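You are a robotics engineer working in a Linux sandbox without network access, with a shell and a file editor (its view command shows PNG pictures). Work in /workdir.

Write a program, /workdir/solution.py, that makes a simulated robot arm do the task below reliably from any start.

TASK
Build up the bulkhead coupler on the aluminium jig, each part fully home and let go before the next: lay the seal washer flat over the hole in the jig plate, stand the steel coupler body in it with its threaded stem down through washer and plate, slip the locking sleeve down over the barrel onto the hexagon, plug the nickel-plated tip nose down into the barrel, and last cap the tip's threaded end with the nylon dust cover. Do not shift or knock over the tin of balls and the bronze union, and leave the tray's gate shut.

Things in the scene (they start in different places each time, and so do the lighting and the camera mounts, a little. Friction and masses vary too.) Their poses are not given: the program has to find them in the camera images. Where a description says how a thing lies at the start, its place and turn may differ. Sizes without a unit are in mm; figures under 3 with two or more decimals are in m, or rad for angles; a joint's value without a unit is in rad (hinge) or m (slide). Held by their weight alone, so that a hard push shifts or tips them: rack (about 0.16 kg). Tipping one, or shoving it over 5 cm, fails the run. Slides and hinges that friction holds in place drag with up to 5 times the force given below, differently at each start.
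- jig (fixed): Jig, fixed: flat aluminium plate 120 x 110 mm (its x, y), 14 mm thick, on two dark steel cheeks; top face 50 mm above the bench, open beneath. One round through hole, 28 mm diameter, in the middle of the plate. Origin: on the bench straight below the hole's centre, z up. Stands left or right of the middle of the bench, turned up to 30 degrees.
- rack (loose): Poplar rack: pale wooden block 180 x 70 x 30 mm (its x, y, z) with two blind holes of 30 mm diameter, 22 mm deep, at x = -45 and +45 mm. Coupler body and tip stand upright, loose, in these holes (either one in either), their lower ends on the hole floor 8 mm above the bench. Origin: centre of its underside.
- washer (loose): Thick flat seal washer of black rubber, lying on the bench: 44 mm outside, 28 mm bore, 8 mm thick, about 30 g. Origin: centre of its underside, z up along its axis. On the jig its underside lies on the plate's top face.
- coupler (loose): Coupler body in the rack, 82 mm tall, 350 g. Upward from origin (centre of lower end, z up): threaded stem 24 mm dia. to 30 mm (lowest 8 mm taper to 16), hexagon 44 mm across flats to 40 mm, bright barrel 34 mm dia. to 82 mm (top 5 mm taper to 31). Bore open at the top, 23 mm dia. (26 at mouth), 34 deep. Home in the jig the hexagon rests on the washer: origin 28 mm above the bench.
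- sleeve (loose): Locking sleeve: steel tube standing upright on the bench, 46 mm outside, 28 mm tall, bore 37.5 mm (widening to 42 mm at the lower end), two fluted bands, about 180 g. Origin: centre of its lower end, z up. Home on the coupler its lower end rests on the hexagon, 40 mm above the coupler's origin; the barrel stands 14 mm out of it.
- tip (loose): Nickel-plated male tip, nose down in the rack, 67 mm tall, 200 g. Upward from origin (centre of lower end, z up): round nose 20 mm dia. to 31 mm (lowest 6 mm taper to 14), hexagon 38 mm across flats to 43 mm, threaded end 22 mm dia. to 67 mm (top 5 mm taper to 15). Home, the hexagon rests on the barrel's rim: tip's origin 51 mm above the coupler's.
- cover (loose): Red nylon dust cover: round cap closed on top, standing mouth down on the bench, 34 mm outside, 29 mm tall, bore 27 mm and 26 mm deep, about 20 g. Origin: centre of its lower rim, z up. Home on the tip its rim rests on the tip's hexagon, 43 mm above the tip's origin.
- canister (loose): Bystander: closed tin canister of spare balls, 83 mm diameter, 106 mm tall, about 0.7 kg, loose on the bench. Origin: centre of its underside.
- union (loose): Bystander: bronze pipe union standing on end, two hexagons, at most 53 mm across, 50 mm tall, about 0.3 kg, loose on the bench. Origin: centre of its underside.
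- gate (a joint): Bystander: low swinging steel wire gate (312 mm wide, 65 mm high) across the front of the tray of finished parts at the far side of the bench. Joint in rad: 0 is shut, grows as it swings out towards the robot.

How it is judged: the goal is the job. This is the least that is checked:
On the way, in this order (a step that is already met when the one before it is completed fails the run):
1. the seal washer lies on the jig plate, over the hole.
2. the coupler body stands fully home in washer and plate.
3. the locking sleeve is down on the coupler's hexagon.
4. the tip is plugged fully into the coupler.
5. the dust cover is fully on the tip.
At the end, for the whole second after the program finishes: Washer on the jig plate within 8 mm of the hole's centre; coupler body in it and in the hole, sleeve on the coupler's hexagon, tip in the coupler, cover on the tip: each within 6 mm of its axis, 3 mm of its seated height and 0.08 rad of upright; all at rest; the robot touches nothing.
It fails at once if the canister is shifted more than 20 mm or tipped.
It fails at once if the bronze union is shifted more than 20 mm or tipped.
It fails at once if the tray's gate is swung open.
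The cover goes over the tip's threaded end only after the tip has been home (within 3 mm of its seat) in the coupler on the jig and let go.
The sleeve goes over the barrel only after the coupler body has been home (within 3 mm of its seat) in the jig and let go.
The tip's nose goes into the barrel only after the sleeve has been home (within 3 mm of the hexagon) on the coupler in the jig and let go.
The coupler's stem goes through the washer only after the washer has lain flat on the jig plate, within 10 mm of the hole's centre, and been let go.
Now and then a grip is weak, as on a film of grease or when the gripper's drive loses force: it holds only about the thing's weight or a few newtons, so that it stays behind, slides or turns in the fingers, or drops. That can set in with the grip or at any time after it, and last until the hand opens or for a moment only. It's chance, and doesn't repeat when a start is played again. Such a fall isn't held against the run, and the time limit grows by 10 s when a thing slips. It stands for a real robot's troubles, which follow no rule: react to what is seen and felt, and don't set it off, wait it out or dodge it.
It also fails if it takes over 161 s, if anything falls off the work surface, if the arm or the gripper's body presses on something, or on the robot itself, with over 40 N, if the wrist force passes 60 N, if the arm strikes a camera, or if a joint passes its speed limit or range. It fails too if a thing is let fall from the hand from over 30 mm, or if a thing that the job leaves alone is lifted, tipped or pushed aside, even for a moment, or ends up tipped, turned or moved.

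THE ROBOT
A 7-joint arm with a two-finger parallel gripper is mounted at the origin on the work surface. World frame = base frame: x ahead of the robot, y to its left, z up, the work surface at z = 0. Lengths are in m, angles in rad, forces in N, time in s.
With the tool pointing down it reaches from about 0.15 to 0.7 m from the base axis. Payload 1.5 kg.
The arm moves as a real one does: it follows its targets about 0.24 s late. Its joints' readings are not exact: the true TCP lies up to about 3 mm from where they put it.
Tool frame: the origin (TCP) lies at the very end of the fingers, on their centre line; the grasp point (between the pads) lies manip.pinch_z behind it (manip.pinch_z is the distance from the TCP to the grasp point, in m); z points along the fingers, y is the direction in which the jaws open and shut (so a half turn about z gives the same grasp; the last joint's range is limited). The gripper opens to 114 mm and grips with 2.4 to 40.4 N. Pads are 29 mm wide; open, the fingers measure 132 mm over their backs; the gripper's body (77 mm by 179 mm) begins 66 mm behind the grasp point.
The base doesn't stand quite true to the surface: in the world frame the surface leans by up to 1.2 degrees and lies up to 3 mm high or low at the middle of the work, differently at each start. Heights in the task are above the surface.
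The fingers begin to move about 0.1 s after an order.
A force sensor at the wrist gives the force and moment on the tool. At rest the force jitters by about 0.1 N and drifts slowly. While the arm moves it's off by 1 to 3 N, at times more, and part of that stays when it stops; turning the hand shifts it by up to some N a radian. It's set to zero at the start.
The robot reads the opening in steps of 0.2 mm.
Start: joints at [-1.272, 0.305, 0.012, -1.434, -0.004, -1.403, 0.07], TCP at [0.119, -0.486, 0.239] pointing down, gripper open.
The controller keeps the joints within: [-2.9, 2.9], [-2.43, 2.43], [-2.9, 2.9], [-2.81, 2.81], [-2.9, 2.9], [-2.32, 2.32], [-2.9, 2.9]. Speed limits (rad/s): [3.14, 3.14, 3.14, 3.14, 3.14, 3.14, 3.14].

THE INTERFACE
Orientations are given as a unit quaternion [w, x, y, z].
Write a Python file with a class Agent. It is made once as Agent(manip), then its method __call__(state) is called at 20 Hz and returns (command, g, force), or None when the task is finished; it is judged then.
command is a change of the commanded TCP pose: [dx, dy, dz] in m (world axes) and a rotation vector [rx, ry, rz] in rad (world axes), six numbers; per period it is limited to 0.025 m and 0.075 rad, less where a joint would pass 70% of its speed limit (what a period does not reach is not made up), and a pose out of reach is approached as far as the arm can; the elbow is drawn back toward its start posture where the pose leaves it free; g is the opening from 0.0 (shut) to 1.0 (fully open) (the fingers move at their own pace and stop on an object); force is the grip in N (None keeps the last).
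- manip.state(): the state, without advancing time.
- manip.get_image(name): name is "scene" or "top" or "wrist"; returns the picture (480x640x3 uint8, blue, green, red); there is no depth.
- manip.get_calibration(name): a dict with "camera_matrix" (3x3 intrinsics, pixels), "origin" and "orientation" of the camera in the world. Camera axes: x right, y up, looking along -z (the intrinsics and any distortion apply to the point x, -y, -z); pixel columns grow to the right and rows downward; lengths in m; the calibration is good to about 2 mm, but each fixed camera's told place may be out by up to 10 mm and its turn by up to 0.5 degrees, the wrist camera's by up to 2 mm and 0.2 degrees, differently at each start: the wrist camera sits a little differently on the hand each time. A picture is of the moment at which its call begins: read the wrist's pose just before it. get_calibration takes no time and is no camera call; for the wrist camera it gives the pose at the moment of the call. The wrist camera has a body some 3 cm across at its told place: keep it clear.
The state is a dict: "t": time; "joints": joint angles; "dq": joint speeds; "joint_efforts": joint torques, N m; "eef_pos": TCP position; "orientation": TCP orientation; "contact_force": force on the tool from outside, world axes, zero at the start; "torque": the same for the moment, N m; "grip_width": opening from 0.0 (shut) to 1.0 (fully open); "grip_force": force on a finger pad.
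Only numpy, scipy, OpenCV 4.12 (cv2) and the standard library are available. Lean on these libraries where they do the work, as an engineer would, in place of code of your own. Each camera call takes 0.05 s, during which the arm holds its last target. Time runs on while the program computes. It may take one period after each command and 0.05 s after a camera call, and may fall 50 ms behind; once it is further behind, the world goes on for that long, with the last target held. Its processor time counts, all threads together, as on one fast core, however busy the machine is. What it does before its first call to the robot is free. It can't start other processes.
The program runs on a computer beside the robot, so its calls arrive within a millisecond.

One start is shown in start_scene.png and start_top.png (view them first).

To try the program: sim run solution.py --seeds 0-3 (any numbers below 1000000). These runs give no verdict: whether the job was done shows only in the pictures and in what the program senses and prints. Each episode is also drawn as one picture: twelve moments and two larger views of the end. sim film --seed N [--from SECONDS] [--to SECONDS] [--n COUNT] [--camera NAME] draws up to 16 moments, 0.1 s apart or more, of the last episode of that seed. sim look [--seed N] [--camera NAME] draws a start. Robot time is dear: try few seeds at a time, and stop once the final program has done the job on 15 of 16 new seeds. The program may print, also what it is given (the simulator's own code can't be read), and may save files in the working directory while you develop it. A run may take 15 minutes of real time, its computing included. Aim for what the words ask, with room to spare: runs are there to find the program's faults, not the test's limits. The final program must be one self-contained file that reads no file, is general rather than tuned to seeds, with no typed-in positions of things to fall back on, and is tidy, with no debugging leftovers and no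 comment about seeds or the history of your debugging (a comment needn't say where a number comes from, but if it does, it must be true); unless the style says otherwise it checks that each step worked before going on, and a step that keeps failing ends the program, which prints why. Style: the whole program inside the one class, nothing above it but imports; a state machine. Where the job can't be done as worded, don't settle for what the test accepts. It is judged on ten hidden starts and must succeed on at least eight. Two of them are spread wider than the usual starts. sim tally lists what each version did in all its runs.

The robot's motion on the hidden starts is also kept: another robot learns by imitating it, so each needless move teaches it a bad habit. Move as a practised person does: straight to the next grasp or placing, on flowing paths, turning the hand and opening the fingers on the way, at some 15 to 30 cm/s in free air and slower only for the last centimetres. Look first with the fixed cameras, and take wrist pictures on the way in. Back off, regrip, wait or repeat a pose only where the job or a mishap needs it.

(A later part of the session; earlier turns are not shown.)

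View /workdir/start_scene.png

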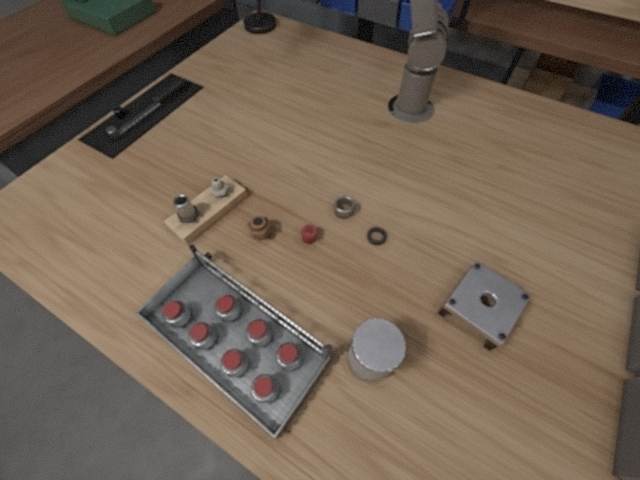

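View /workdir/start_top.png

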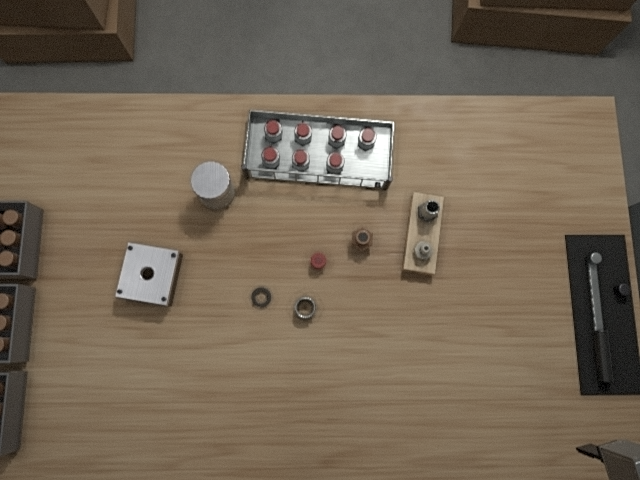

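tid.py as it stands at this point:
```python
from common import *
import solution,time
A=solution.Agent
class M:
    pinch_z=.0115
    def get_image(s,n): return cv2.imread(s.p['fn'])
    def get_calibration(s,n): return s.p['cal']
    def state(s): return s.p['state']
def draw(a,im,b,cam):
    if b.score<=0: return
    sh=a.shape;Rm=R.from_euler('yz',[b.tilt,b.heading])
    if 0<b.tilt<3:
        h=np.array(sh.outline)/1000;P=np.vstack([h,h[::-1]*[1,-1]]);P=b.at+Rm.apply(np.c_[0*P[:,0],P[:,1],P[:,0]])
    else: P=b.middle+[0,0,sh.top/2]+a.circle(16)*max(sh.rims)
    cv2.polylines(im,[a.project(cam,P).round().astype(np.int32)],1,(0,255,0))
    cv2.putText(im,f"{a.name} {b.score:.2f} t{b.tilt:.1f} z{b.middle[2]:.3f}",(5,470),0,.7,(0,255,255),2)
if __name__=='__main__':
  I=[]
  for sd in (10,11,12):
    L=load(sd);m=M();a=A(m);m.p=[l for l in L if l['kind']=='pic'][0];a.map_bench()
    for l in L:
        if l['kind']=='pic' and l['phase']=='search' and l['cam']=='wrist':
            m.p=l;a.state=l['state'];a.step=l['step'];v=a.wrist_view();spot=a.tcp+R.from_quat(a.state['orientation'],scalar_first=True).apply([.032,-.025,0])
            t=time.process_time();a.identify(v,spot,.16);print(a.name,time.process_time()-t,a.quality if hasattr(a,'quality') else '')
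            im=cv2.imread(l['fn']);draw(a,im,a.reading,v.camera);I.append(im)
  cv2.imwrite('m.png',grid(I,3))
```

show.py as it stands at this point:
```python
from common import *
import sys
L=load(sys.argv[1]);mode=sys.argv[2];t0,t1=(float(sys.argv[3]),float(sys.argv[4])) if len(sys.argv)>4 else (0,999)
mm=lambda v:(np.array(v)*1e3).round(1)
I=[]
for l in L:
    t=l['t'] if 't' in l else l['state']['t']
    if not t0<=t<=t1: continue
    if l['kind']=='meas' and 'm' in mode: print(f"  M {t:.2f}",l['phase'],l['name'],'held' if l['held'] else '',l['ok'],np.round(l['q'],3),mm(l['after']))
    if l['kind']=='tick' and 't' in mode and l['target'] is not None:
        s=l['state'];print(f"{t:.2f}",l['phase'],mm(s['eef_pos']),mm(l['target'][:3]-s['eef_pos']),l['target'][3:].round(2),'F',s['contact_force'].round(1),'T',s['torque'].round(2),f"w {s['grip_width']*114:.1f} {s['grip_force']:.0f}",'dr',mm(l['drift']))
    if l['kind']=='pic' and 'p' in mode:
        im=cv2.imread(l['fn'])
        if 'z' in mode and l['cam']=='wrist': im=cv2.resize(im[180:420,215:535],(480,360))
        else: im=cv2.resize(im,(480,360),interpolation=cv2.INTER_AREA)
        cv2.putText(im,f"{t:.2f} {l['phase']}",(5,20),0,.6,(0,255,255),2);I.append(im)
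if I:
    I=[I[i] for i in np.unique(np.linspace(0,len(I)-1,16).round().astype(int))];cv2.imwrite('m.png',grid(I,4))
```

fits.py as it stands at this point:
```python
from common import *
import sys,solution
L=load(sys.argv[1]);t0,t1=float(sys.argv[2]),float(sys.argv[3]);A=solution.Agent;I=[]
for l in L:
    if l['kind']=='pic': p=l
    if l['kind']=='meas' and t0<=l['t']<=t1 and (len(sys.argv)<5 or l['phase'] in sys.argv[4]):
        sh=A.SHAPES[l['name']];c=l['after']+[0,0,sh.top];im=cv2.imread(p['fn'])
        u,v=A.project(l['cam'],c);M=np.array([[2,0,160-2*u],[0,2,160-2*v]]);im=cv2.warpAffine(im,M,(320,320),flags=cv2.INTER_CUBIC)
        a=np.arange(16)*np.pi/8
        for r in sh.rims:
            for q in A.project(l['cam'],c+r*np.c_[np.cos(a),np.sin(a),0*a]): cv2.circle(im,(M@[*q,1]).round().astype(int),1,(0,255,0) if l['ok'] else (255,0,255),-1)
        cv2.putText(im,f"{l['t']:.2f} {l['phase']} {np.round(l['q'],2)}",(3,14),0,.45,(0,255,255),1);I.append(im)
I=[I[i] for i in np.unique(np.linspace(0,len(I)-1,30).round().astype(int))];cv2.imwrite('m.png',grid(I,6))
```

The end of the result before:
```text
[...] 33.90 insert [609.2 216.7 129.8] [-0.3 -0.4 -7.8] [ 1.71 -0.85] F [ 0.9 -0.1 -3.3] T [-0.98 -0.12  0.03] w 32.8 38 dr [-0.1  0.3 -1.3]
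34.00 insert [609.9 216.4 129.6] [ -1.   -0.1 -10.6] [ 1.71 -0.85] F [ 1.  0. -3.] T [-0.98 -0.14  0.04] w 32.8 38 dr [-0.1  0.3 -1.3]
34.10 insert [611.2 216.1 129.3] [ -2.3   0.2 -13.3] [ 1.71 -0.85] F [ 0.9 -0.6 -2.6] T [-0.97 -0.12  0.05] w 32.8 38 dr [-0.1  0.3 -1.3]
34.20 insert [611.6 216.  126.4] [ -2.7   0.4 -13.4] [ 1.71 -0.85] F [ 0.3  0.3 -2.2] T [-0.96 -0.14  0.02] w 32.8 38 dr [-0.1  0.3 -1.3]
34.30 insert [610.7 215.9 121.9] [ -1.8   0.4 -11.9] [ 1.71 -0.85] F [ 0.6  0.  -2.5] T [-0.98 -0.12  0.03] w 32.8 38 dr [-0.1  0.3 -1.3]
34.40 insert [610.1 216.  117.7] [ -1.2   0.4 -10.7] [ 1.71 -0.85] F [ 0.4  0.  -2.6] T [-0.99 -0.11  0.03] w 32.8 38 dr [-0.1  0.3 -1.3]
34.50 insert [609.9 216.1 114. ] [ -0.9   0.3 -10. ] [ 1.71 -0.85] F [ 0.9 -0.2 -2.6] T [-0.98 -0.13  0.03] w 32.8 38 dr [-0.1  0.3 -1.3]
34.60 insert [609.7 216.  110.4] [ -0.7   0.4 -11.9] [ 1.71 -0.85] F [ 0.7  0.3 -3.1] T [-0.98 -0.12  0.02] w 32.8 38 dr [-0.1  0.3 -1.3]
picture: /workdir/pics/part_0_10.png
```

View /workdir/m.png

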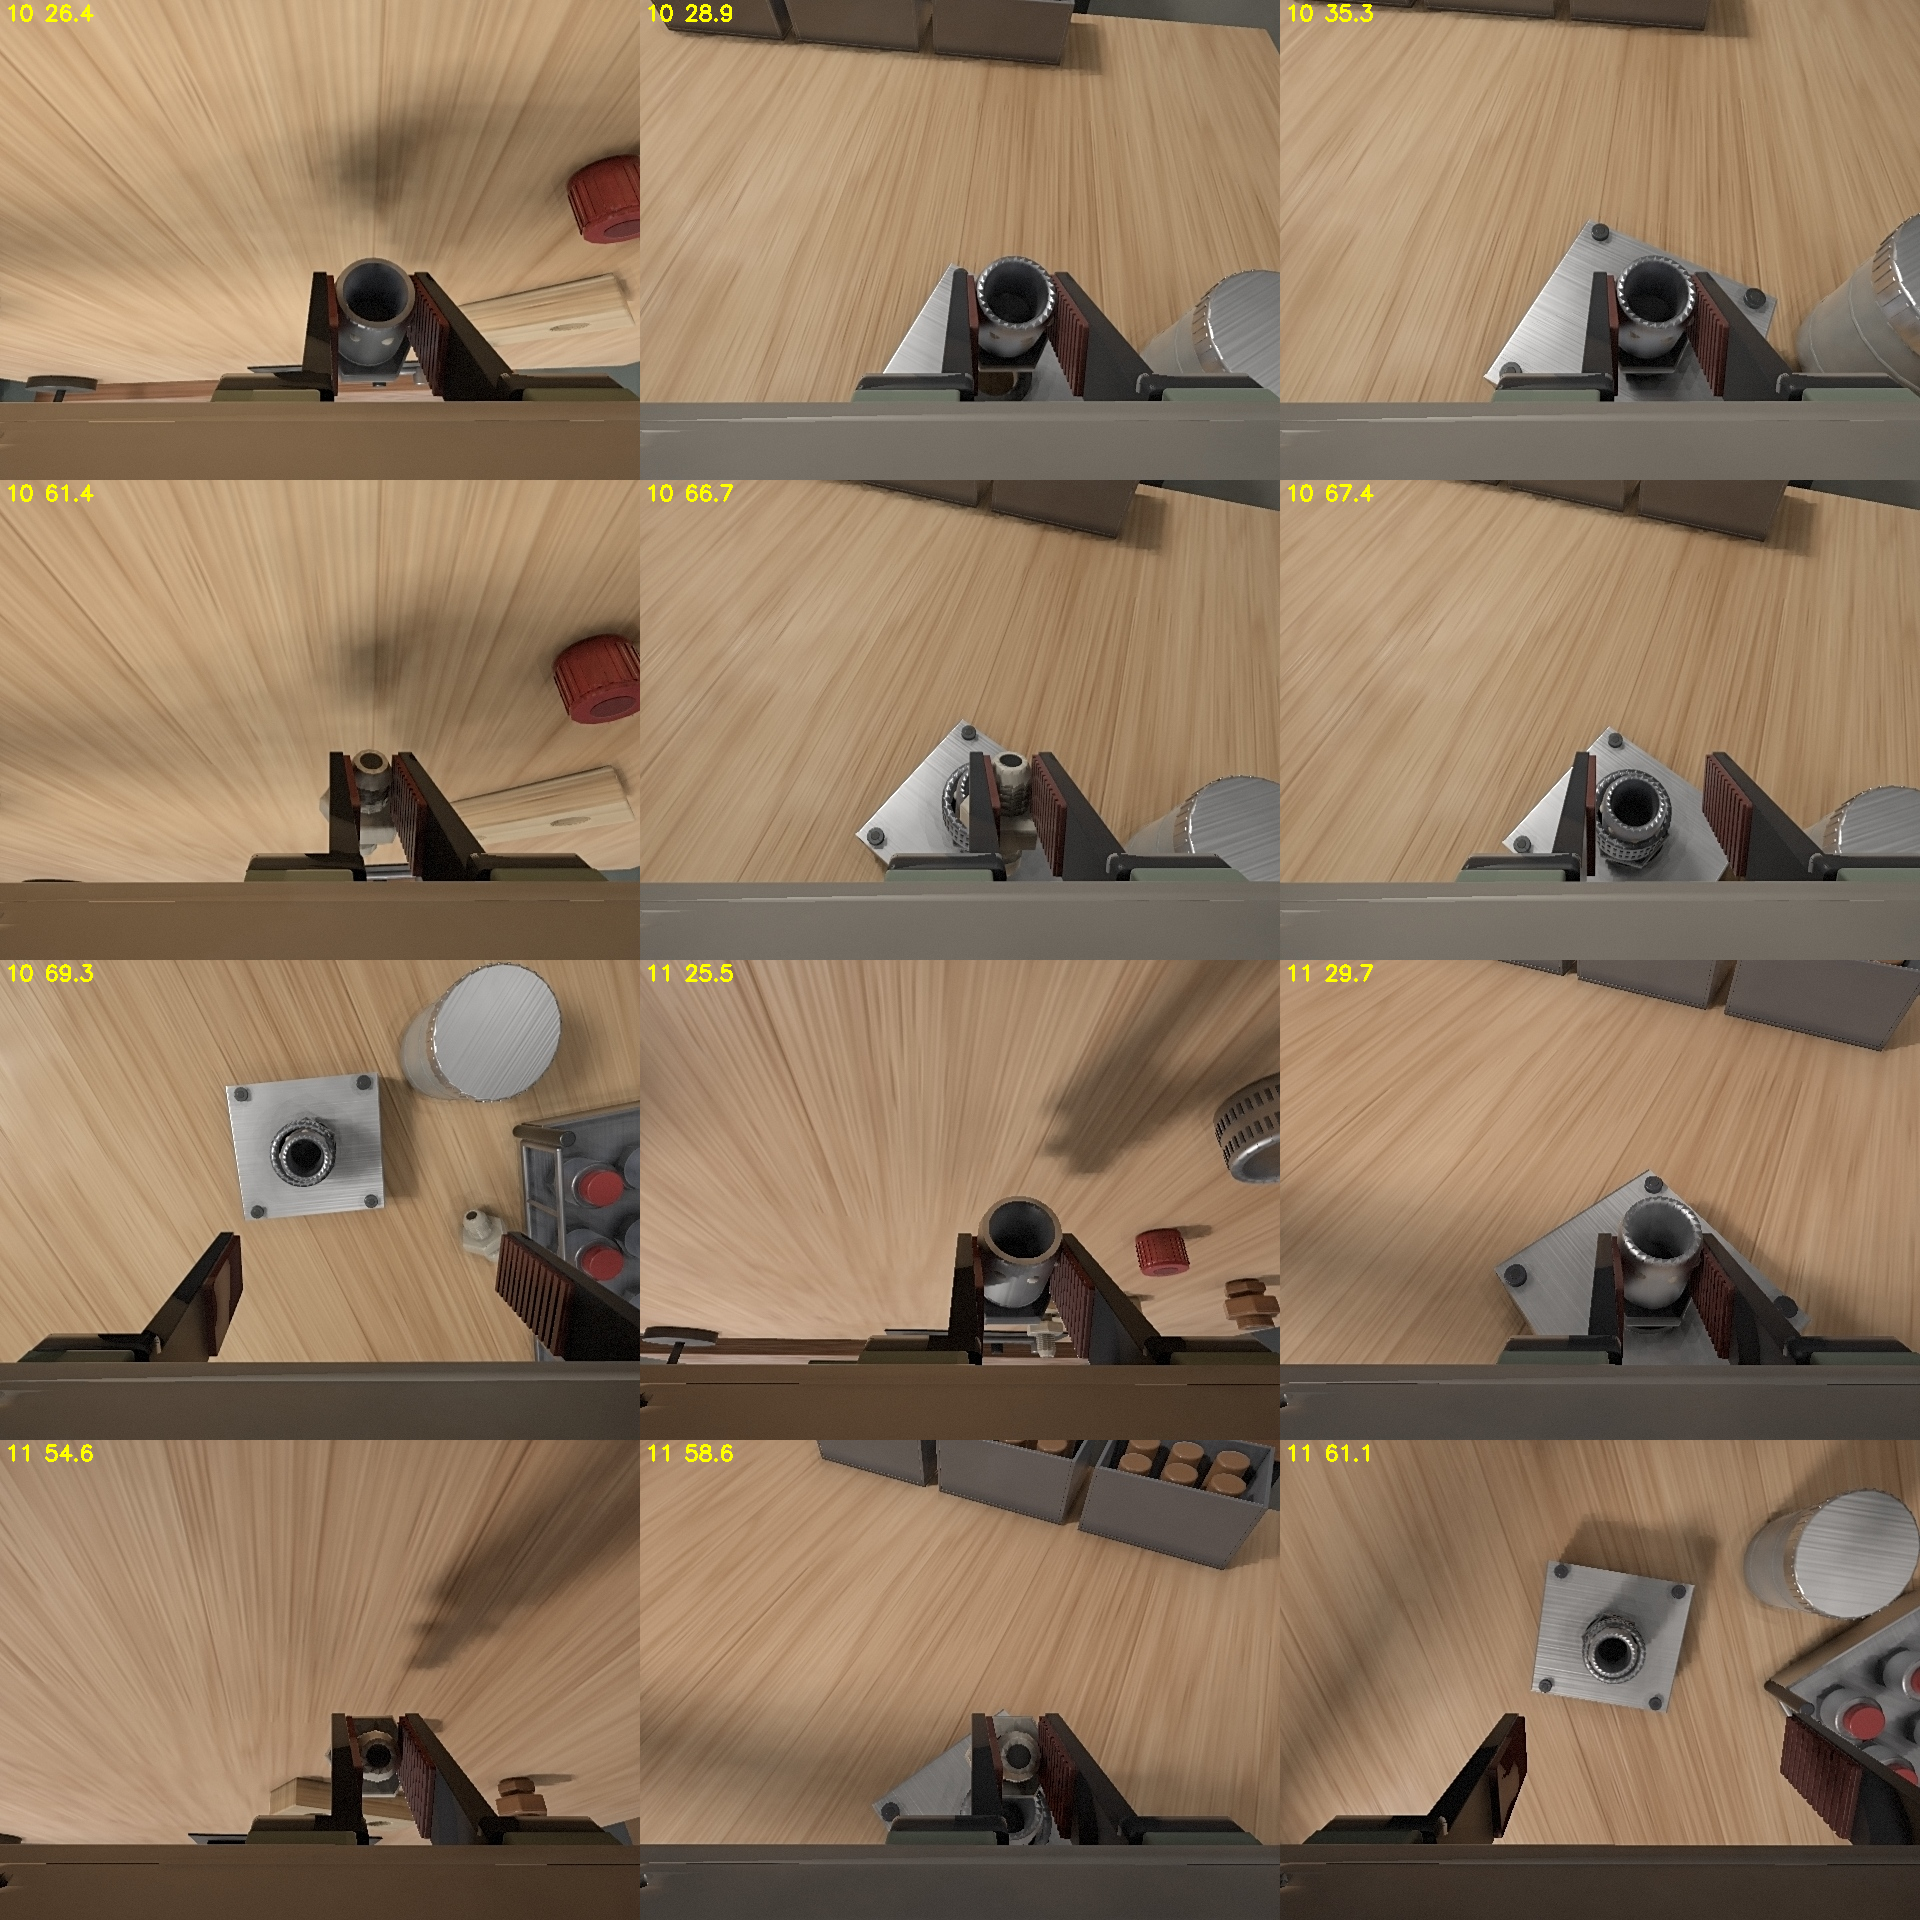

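```bash
cd /workdir; cat > tt.py <<'E'
from tid import *
for sd in (10,11):
    L=load(sd);m=M();a=A(m)
    for l in L:
        if l['kind']=='pic':p=l
        if l['kind']=='meas' and l['phase']=='turn_up':
            m.p=p;a.mount_error=p['mount'];v=a.wrist_view();sh=A.SHAPES[l['name']];K,ax,o=l['cam'];c=l['after']+[0,0,sh.top]
            print(sd,l['name'],l['before']*1e3,l['after']*1e3)
            for d in range(-28,29,4):
                Rm=R.from_euler('y',d,degrees=True).as_matrix()
                f=a.fit_rims(v.image,(K,Rm.T@ax,Rm.T@o),Rm.T@c,sh.rims,.004);print(d,np.round(a.quality,2),end=' ')
            print()
E
python3 tt.py; python3 show.py 11 m 2 4.5;python3 show.py 10 m 5 8.5| grep -v held
```

View /workdir/pics/part_0_10.png

```text
10 coupler [ -4.7864   0.     -58.6085] [ -5.6151   2.0803 -59.807 ]
-28 [0.59 0.44 0.97] -24 [0.6  0.54 0.98] -20 [0.6  0.46 0.98] -16 [0.61 0.58 0.97] -12 [0.63 0.52 0.97] -8 [0.63 0.56 0.97] -4 [0.65 0.71 0.97] 0 [0.7  0.75 0.98] 4 [0.73 0.69 1.  ] 8 [0.69 0.42 1.01] 12 [0.63 0.54 0.99] 16 [0.58 0.33 1.01] 20 [0.52 0.38 0.99] 24 [0.5  0.4  0.98] 28 [0.45 0.27 1.01] 
10 tip [ -3.4549   0.     -56.1986] [  4.1237   2.1981 -55.7063]
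-28 [0.66 0.54 0.88] -24 [0.66 0.5  0.88] -20 [0.66 0.42 0.89] -16 [0.66 0.46 0.9 ] -12 [0.66 0.58 0.89] -8 [0.65 0.58 0.91] -4 [0.67 0.67 0.89] 0 [0.71 0.71 0.93] 4 [0.73 0.71 0.94] 8 [0.76 0.62 0.93] 12 [0.77 0.67 0.87] 16 [0.77 0.96 0.89] 20 [0.81 0.96 0.93] 24 [0.85 0.96 0.96] 28 [0.86 0.88 0.99] 
11 coupler [ -5.7525   0.     -56.6551] [  1.8499   0.1586 -54.6164]
-28 [0.62 0.4  0.98] -24 [0.62 0.35 0.98] -20 [0.63 0.38 0.99] -16 [0.63 0.5  1.  ] -12 [0.63 0.44 1.02] -8 [0.63 0.54 1.  ] -4 [0.67 0.54 1.01] 0 [0.69 0.79 1.02] 4 [0.67 0.73 1.03] 8 [0.6  0.48 1.04] 12 [0.57 0.44 1.  ] 16 [0.54 0.42 1.01] 20 [0.52 0.35 0.98] 24 [0.47 0.38 0.98] 28 [0.44 0.31 0.99] 
11 tip [ -2.1339   0.     -53.5874] [-10.6508   0.7362 -54.3093]
-28 [0.84 0.96 0.99] -24 [0.84 1.   0.98] -20 [0.84 1.   0.98] -16 [0.84 0.96 0.98] -12 [0.84 1.   0.98] -8 [0.84 1.   0.99] -4 [0.84 1.   1.  ] 0 [0.84 1.   1.01] 4 [0.83 0.96 1.02] 8 [0.81 0.83 1.03] 12 [0.77 0.67 1.04] 16 [0.74 0.62 1.03] 20 [0.72 0.71 1.03] 24 [0.68 0.58 1.02] 28 [0.61 0.46 1.03] 
11 tip [ -0.7256  -0.     -55.73  ] [ -0.7256  -0.     -55.73  ]
-28 [0.25 0.38 1.06] -24 [0.26 0.38 1.05] -20 [0.26 0.38 1.05] -16 [0.26 0.38 1.06] -12 [0.25 0.42 1.07] -8 [0.24 0.42 0.99] -4 [0.24 0.38 1.  ] 0 [0.24 0.38 1.04] 4 [0.23 0.42 1.  ] 8 [0.23 0.42 1.01] 12 [0.24 0.46 0.95] 16 [0.27 0.42 0.94] 20 [0.3  0.46 0.92] 24 [0.35 0.5  1.01] 28 [0.38 0.46 1.07] 
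  M 2.68 reach washer  True [0.514 0.292 0.985] [ 692.3 -122.2   -2.3]
  M 2.88 reach washer  True [0.792 0.417 0.982] [ 691.7 -123.    -1.7]
  M 3.08 reach washer  True [0.786 0.417 1.003] [ 692.2 -122.8   -2.8]
  M 3.28 reach washer  True [0.802 0.458 0.988] [ 691.9 -123.1   -1.3]
  M 3.48 reach washer  True [0.891 0.667 0.999] [ 691.5 -123.6    2.2]
  M 3.68 reach washer  True [0.906 0.792 0.985] [ 691.2 -123.7    3.6]
  M 3.88 reach washer  True [0.893 0.854 0.976] [ 691.  -123.8    4. ]
  M 5.53 carry jig  True [0.907 0.917 1.009] [606.9 215.3   1.2]
  M 5.67 carry jig  True [0.92  0.958 1.005] [606.9 215.6   0.9]
  M 5.83 carry jig  True [0.936 0.833 1.002] [606.8 215.7   0.6]
  M 5.97 carry jig  True [0.922 0.583 1.011] [606.9 215.4   1.3]
  M 7.58 reach washer  True [0.76  0.812 0.998] [607.5 214.4  51.5]
  M 7.72 reach washer  True [0.755 0.812 0.997] [607.5 214.3  51.5]
  M 7.88 reach washer  True [0.756 0.812 1.001] [607.4 214.4  51.5]
  M 8.03 reach washer  True [0.757 0.792 0.999] [607.4 214.4  51.4]
```

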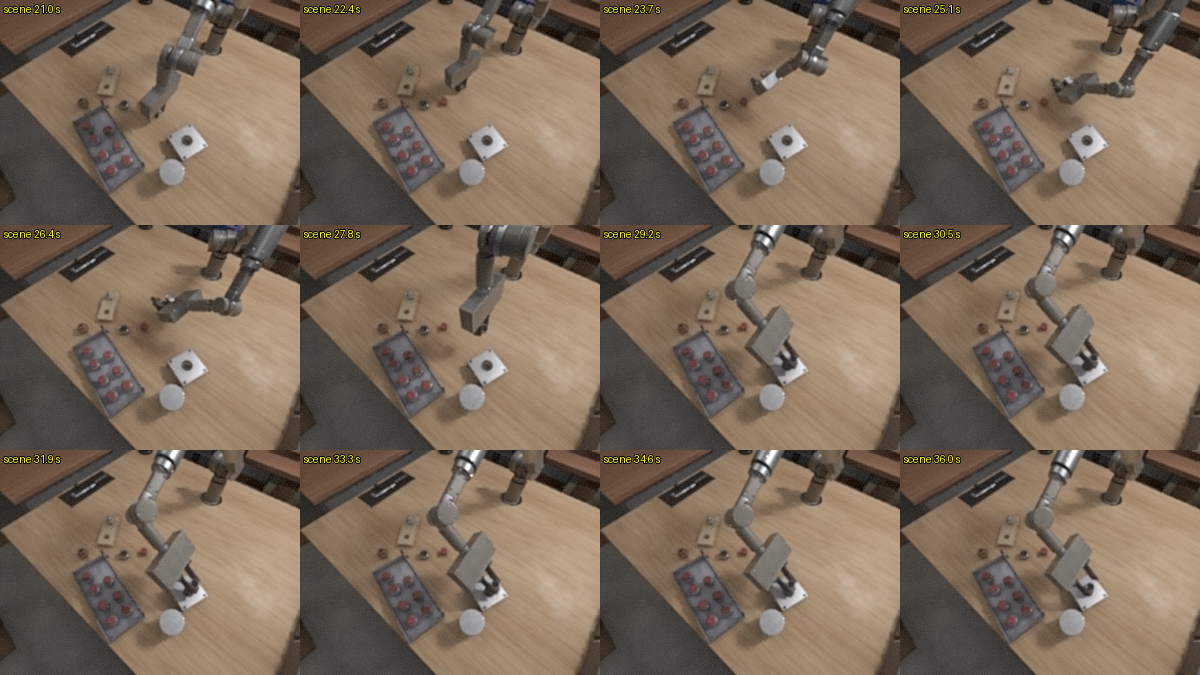

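```bash
cd /workdir; python3 show.py 11 t 6.9 8.1;python3 show.py 11 t 3.3 4.6 | awk 'NR%2'; python3 show.py 11 m 7.5 13 | grep -v carry;  python3 show.py 11 m 29 37 | grep -v carry; python3 fits.py 11 2 8.5
```

View /workdir/m.png

```text
6.93 carry [547.8 265.1  97.6] [ -3.7   0.4 -33.6] [0.84 0.  ] F [2.  0.2 0.7] T [ 0.04 -0.01  0.01] w 41.8 20 dr [ 0.1  0.3 -0.4]
6.98 carry [546.4 264.7  91.4] [ -2.2   0.8 -30.5] [0.84 0.  ] F [ 1.5  0.1 -0.2] T [ 0.01 -0.    0.  ] w 41.8 20 dr [ 0.1  0.3 -0.4]
7.08 carry [545.6 263.7  80.3] [ -1.4   1.9 -24.3] [0.84 0.  ] F [ 0.5  0.8 -0.2] T [ 0.03 -0.   -0.01] w 41.8 20 dr [ 0.1  0.3 -0.4]
7.13 carry [546.  263.1  75.3] [ -1.8   2.5 -21.5] [0.84 0.  ] F [ 0.4  1.1 -0.6] T [ 0.04 -0.03 -0.  ] w 41.8 20 dr [ 0.1  0.3 -0.4]
7.23 carry [547.1 262.1  67.1] [ -2.9   3.6 -16.3] [0.84 0.  ] F [ 0.8  1.2 -0.6] T [ 0.04 -0.03 -0.  ] w 41.8 20 dr [ 0.1  0.3 -0.4]
7.28 insert [547.3 260.8  63.7] [ -3.1   4.9 -14.4] [0.84 0.  ] F [ 1.3  0.1 -0. ] T [-0.04 -0.05  0.01] w 41.8 20 dr [ 0.1  0.3 -0.4]
7.33 insert [546.4 260.7  60.8] [ -2.2   4.9 -12.7] [0.84 0.  ] F [ 0.1  0.2 -1. ] T [ 0.03  0.01 -0.01] w 41.8 20 dr [ 0.1  0.3 -0.4]
7.38 insert [545.5 261.9  58. ] [ -1.2   3.8 -10.9] [0.84 0.  ] F [ 0.2  1.1 -1.2] T [ 0.05  0.01 -0.01] w 41.8 20 dr [ 0.1  0.3 -0.4]
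7.43 insert [545.2 263.2  55.5] [-0.9  2.5 -9.2] [0.84 0.  ] F [-0.3  0.5 -0.5] T [ 0.03 -0.01 -0.01] w 41.8 20 dr [ 0.1  0.3 -0.4]
7.48 insert [545.2 264.4  53.4] [-1.   1.3 -7.7] [0.84 0.  ] F [ 0.   0.6 -0.7] T [ 0.04 -0.01 -0.  ] w 41.8 20 dr [ 0.1  0.3 -0.4]
7.53 insert [545.4 265.6  51.6] [-1.1  0.1 -6.6] [0.84 0.  ] F [ 0.5  1.  -0.7] T [ 0.04 -0.04  0.  ] w 41.8 20 dr [ 0.1  0.3 -0.4]
7.58 insert [545.3 265.9  51.3] [-1.1 -0.2 -7.1] [0.84 0.  ] F [0.6 0.4 5.7] T [ 0.02  0.02 -0.  ] w 41.8 20 dr [ 0.1  0.3 -0.4]
7.63 insert [545.3 265.9  51.2] [-1.  -0.2 -7.7] [0.84 0.  ] F [0.5 0.6 9.4] T [ 0.08  0.09 -0.  ] w 41.8 20 dr [ 0.1  0.3 -0.4]
7.68 insert [545.3 265.9  51.2] [-1.  -0.2  0. ] [0.84 0.  ] F [ 0.4  0.3 12. ] T [ 0.05  0.14 -0.01] w 41.8 20 dr [ 0.1  0.3 -0.4]
7.73 release [545.3 265.9  51.2] [-1.  -0.2  0. ] [0.84 0.  ] F [-0.1  0.2 14.1] T [ 0.02  0.28 -0.  ] w 41.8 20 dr [ 0.1  0.3 -0.4]
7.83 release [545.3 265.9  51.2] [-1.  -0.2  0. ] [0.84 0.  ] F [ 0.2  0.1 12.9] T [ 0.01  0.22 -0.02] w 41.8 20 dr [ 0.1  0.3 -0.4]
7.88 release [545.3 265.9  51.2] [-1.  -0.2 -0. ] [0.84 0.  ] F [ 0.8  0.3 10.5] T [0.04 0.08 0.  ] w 41.8 20 dr [ 0.1  0.3 -0.4]
7.93 release [545.  266.3  49.7] [-0.7 -0.7  1.4] [0.84 0.  ] F [-0.3  1.3 -1.5] T [ 0.06  0.   -0.01] w 44.3 0 dr [ 0.1  0.3 -0.4]
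7.98 release [544.5 266.6  49.4] [-0.3 -0.9  1.8] [0.84 0.  ] F [0.7 0.9 0.5] T [ 0.01 -0.02 -0.01] w 48.8 0 dr [ 0.1  0.3 -0.4]
8.03 release [543.5 267.1  49.3] [ 0.8 -1.4  1.9] [0.84 0.  ] F [ 0.2  0.  -0.1] T [ 0.02 -0.02 -0.01] w 54.0 0 dr [ 0.1  0.3 -0.4]
8.08 reach [542.5 267.6  49. ] [ 1.8 -1.9  4.2] [0.84 0.  ] F [0.3 0.9 0. ] T [ 0.04  0.01 -0.  ] w 59.7 0 dr [ 0.1  0.4 -0.5]
3.38 reach [ 684.6 -120.4   70.5] [  7.3  -2.6 -43.3] [0.51 0.  ] F [ 0.6  1.9 -0.9] T [ 0.1  -0.05  0.01] w 70.0 0 dr [0.6 0.1 0. ]
3.48 reach [ 688.  -121.6   55.3] [  3.9  -1.5 -35.6] [0.51 0.  ] F [1.4 1.1 1. ] T [ 0.04 -0.04  0.01] w 70.0 0 dr [0.6 0.1 0. ]
3.63 reach [ 692.3 -124.1   37.6] [ -0.7   0.7 -23.6] [0.51 0.  ] F [1.2 1.5 0.3] T [ 0.03 -0.02  0.  ] w 70.0 0 dr [0.6 0.1 0. ]
3.78 reach [ 691.7 -126.8   24.1] [ -0.3   3.1 -14.3] [0.51 0.  ] F [ 0.9  0.  -0.4] T [-0.05 -0.01 -0.01] w 70.0 0 dr [0.6 0.  0. ]
3.88 reach [ 691.5 -125.5   18.1] [ -0.3   1.8 -10.7] [0.51 0.  ] F [ 1.1  1.3 -0.2] T [ 0.04 -0.03 -0.01] w 70.0 0 dr [0.6 0.  0.1]
4.03 grip [ 691.2 -124.1   11.9] [-0.3  0.3 -5.5] [0.51 0.  ] F [1.  0.6 0.2] T [ 0.03 -0.01  0.  ] w 70.0 0 dr [0.6 0.  0.1]
4.13 grip [ 691.1 -123.6    9.2] [-0.2 -0.1 -2.8] [0.51 0.  ] F [ 0.3  0.1 -0.6] T [ 0.03 -0.02  0.  ] w 70.0 0 dr [ 0.6 -0.   0.1]
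4.23 grip [ 690.9 -123.4    7.5] [ 0.1 -0.4 -1. ] [0.51 0.  ] F [ 0.7  0.8 -0.1] T [ 0.02 -0.02 -0.01] w 70.0 0 dr [0.5 0.  0.1]
4.33 grip [ 690.5 -123.2    6.5] [ 0.4 -0.5  0. ] [0.51 0.  ] F [ 0.7  0.1 -0.2] T [ 0.04 -0.02 -0.01] w 63.0 0 dr [0.5 0.  0. ]
4.43 grip [ 689.9 -123.     5.6] [ 1.  -0.8  0.8] [0.51 0.  ] F [ 0.9  0.7 -0. ] T [ 0.02 -0.02 -0.01] w 52.3 0 dr [ 0.4  0.1 -0. ]
4.53 grip [ 689.3 -122.9    5. ] [ 1.7 -0.9  1.4] [0.51 0.  ] F [0.8 0.7 0.8] T [ 0.01 -0.02 -0.01] w 42.0 20 dr [ 0.3  0.2 -0.1]
  M 7.73 insert washer held True [0.773 0.854 1.001] [-1.1  0.8 -2.5]
  M 8.08 reach washer  True [0.815 0.771 0.989] [543.6 265.6  48.4]
  M 8.23 reach washer  True [0.828 0.75  0.992] [543.7 265.5  48.3]
  M 8.38 reach washer  True [0.83  0.771 0.994] [543.7 265.5  48.2]
  M 8.53 reach washer  True [0.829 0.729 0.992] [543.6 265.3  48.1]
  M 10.68 reach coupler  True [0.682 0.521 0.978] [ 535.7 -317.1   10.2]
  M 10.88 reach coupler  True [0.794 0.583 0.982] [ 535.5 -317.9    9.2]
  M 11.08 reach coupler  True [0.8   0.583 0.987] [ 535.6 -317.3    9.6]
  M 11.28 reach coupler  True [0.805 0.667 0.989] [ 535.5 -317.     9.4]
  M 12.33 grip coupler held True [0.695 0.792 1.002] [  1.1   1.1 -48.3]
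  M 29.66 insert coupler held True [0.657 0.75  1.029] [  1.5   0.3 -54.7]
  M 29.96 reach coupler  True [0.698 0.833 1.014] [543.4 265.4  23.4]
  M 30.11 reach coupler  True [0.698 0.812 1.014] [543.4 265.3  23.5]
  M 30.26 reach coupler  True [0.704 0.792 1.011] [543.3 265.3  23.6]
  M 30.41 reach coupler  True [0.658 0.583 1.   ] [543.3 265.4  23.5]
  M 30.56 reach coupler  True [0.667 0.667 0.99 ] [543.3 265.6  23.4]
  M 31.66 reach sleeve  True [0.739 0.375 0.997] [461.2  64.4  -2.1]
  M 31.86 reach sleeve  True [0.832 0.479 1.002] [461.8  65.4  -2. ]
  M 32.06 reach sleeve  True [0.833 0.562 1.001] [462.2  66.   -2.3]
  M 32.26 reach sleeve  True [0.822 0.562 1.008] [462.3  66.5  -2.2]
  M 33.31 grip sleeve held True [0.771 0.521 1.007] [ 0.7  0.9 -5.3]
```

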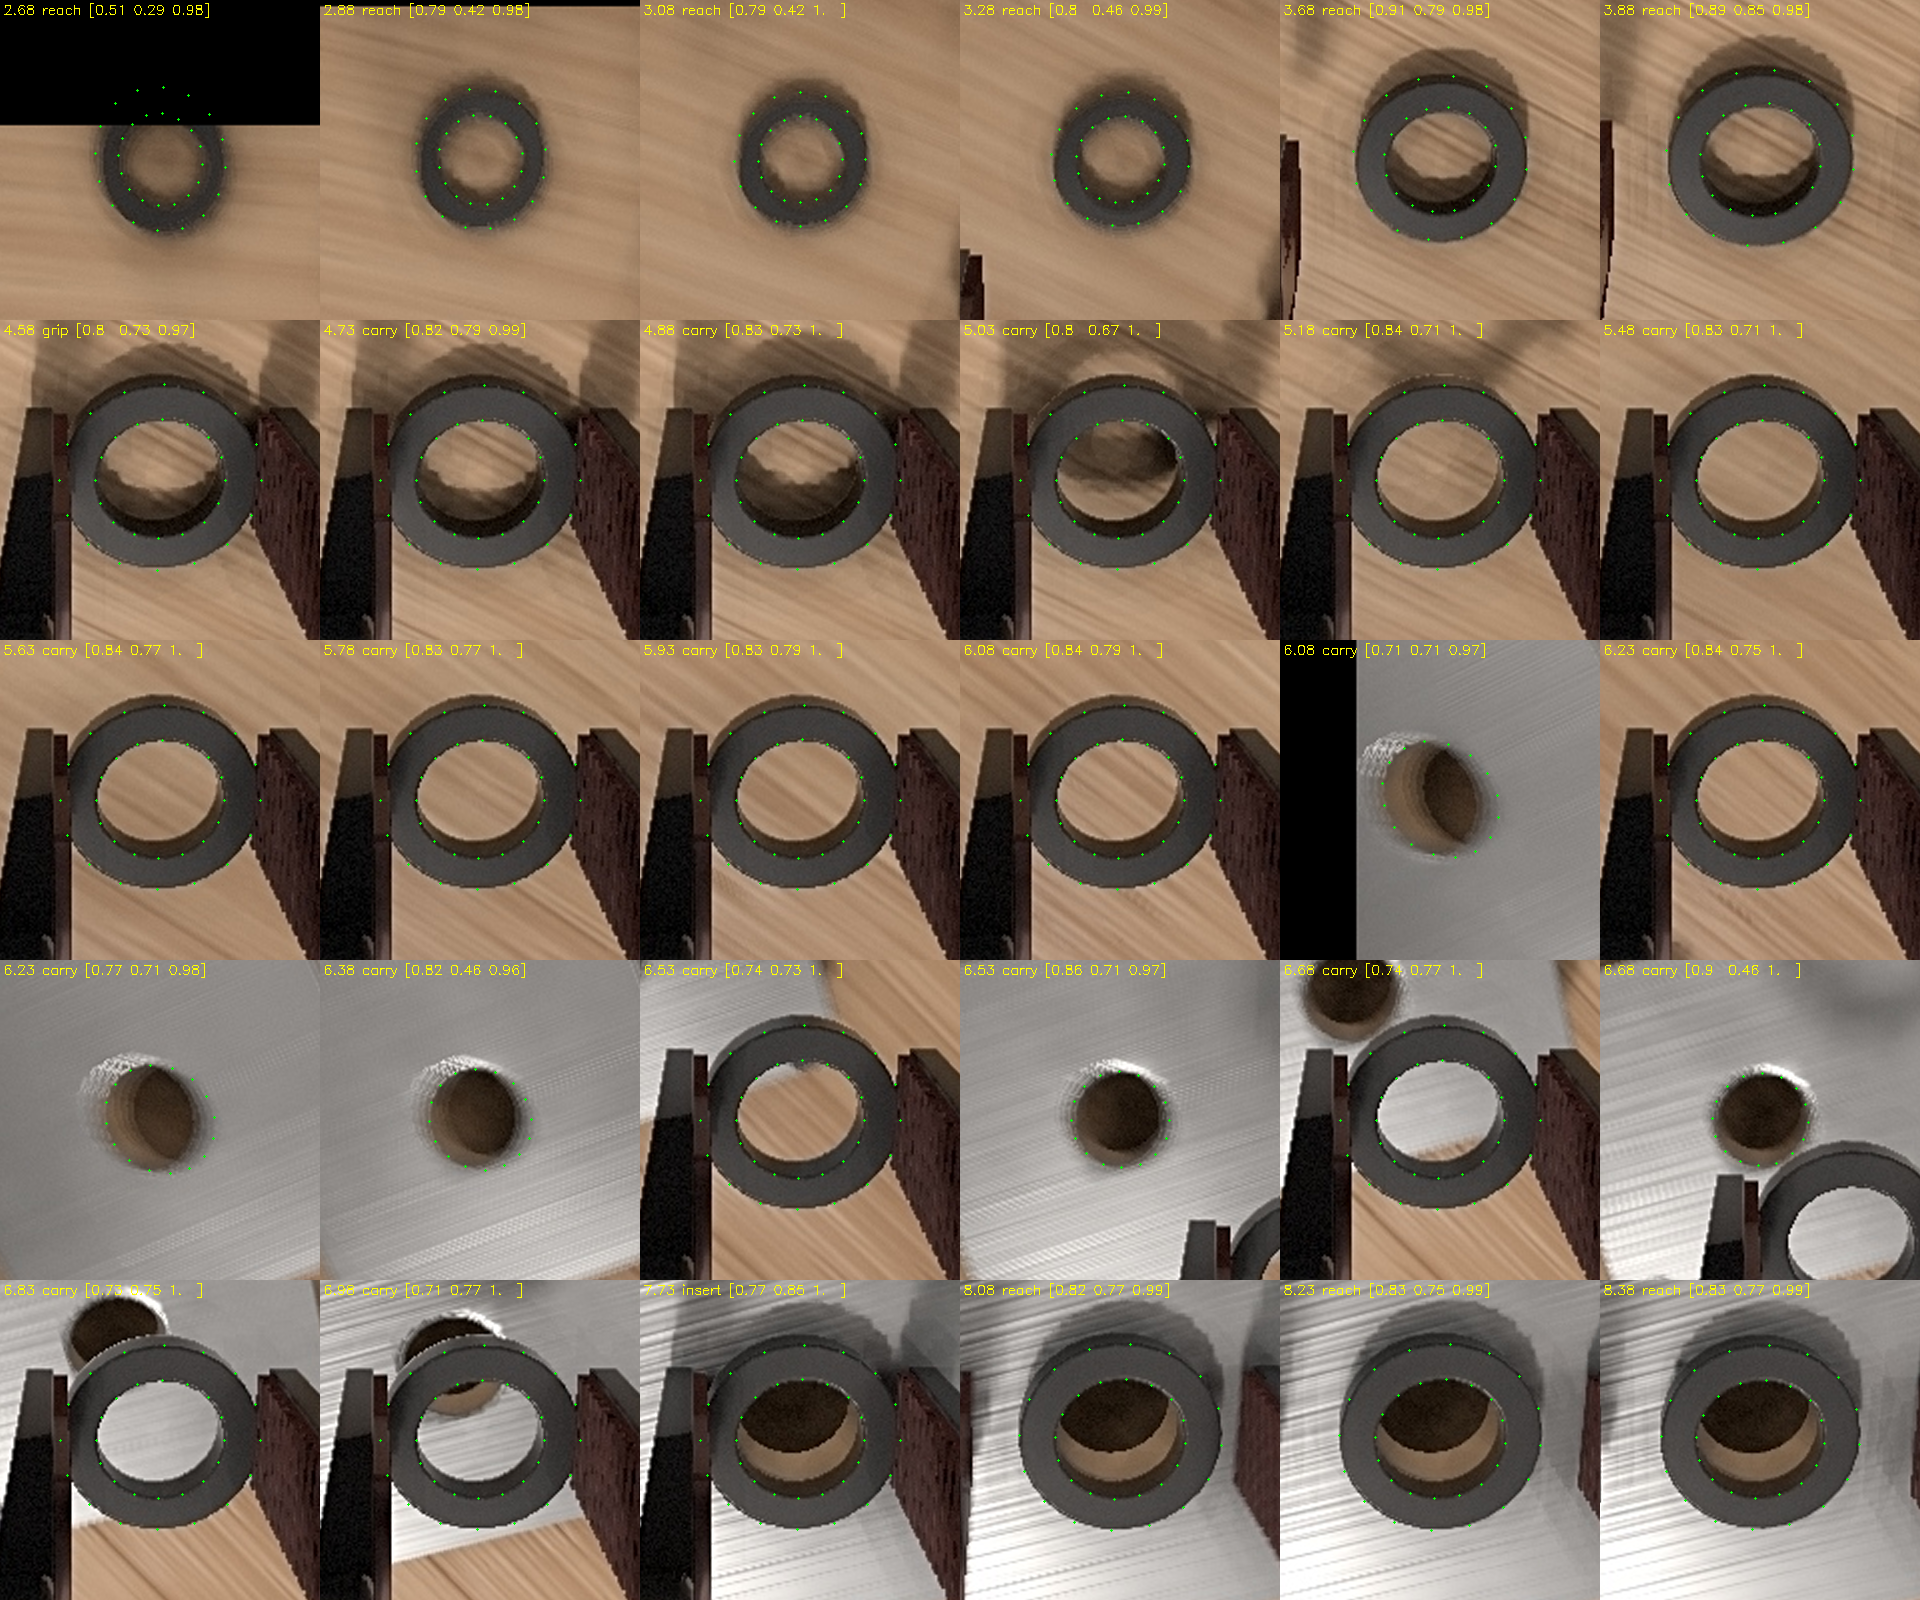

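```bash
cd /workdir; cat > tau.py <<'E'
from tid import *
from scipy.optimize import least_squares
for sd in (2,3,4,5,6,7,8,10,11):
    L=load(sd);m=M();a=A(m);V={};prev=None
    for l in L:
        if l['kind']=='tick': prev=l['state']
        if l['kind']=='pic':p=l;p['prev']=prev
        if l['kind']=='meas' and l['ok'] and l['phase'] in('reach','grip','carry') and (not l['held'] or l['phase']=='grip') and (l['name']=='jig' or l['name']==A.ORDER[p['step']]):
            if l['name'] in V and V[l['name']][-1][-1]: continue
            m.p=p;a.mount_error=p['mount'];v=a.wrist_view();sh=A.SHAPES[l['name']];s=p['state'];Rt=R.from_quat(s['orientation'],scalar_first=True)
            c=l['after']+[0,0,sh.top] if not l['held'] else np.r_[V[l['name']][-1][1]]
            f=a.fit_rims(v.image,v.camera,c,sh.rims,.008)
            if not f: continue
            q=p['prev'];loc=Rt.inv().apply(f[0]-s['eef_pos']);vel=(f[0]-q['eef_pos']-R.from_quat(q['orientation'],scalar_first=True).apply(loc))/(s['t']-q['t'])
            V.setdefault(l['name'],[]).append((v.camera[2],f[0],f[1],vel,l['held']))
    N=list(V)
    def res(x,tau=None):
        r=[]
        for k,n in enumerate(N):
            P=x[1+3*k:4+3*k]
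            for o,c,sc,vel,h in V[n]:
                u=(c-o)/np.linalg.norm(c-o);d=P+(x[0] if tau is None else tau)*vel-o
                e=d-u*(d@u)
                r+=list(e/np.linalg.norm(d)/.002*(np.array([1,1,1]) if not h else 0))+[(d@u-np.linalg.norm(c-o)/sc)/np.linalg.norm(d)/(.00035/max(A.SHAPES[n].rims))]
        return np.array(r)
    x0=np.r_[0,np.ravel([V[n][-1][1] for n in N])];r=least_squares(res,x0,loss='soft_l1',x_scale=.001);r0=least_squares(res,x0,args=(0.,),loss='soft_l1',x_scale=.001)
    sz=lambda n:V[n][-1][0][2]+(V[n][-1][1][2]-V[n][-1][0][2])/V[n][-1][2]
    print(sd,'tau',round(r.x[0]*1e3,1),round(r0.cost,1),round(r.cost,1),' '.join(f"{n[:3]} {(r0.x[3+3*k]-sz(n))*1e3:.1f}>{(r.x[3+3*k]-sz(n))*1e3:.1f}" for k,n in enumerate(N)))
E
python3 tau.py
```

```text
2 tau 2.2 9.4 8.3 was -0.6>-1.1 jig 5.3>4.9 cou -1.3>-1.7 sle 0.5>0.7 tip 1.6>-0.5 cov 2.5>2.3
3 tau 0.8 4.3 4.1 was 1.3>1.1 jig 3.2>3.1 cou -0.0>-0.2 sle 0.7>0.6 tip 1.6>1.4 cov -0.3>-0.4
4 tau 0.3 6.4 6.3 was 0.0>-0.0 jig -1.9>-1.9 cou -0.9>-1.0 sle -0.1>-0.1 tip -1.2>-1.3 cov 0.5>0.5
5 tau -1.0 66.3 65.9 was -0.0>0.2 jig -0.5>-0.3 cou -0.7>-0.5 sle -0.3>-0.3 tip -36.1>-36.5 cov -0.5>-0.3
6 tau -0.3 38.1 38.0 was 0.5>0.6 jig 0.3>0.4 cou -1.1>-1.0 sle 2.4>2.4 tip -19.2>-19.0 cov 0.8>0.9
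7 tau -0.3 3.5 3.4 was -0.5>-0.4 jig 0.0>0.1 cou -0.3>-0.2 sle 0.1>0.1 tip -0.6>-0.3 cov 3.0>3.0
8 tau 4.5 10.4 5.3 was 1.4>0.2 jig -0.7>-0.8 cou 0.4>-1.1 sle 1.6>1.2 tip 2.9>-0.8
10 tau 0.3 4.1 4.1 was 0.6>0.5 jig -0.3>-0.3 cou -0.8>-0.9 sle -0.5>-0.5 tip 1.1>1.0
11 tau 12.6 41.3 16.9 was 3.4>0.7 jig -1.6>-2.9 cou -1.5>-3.3 sle -0.6>0.7 tip 11.0>0.9
```

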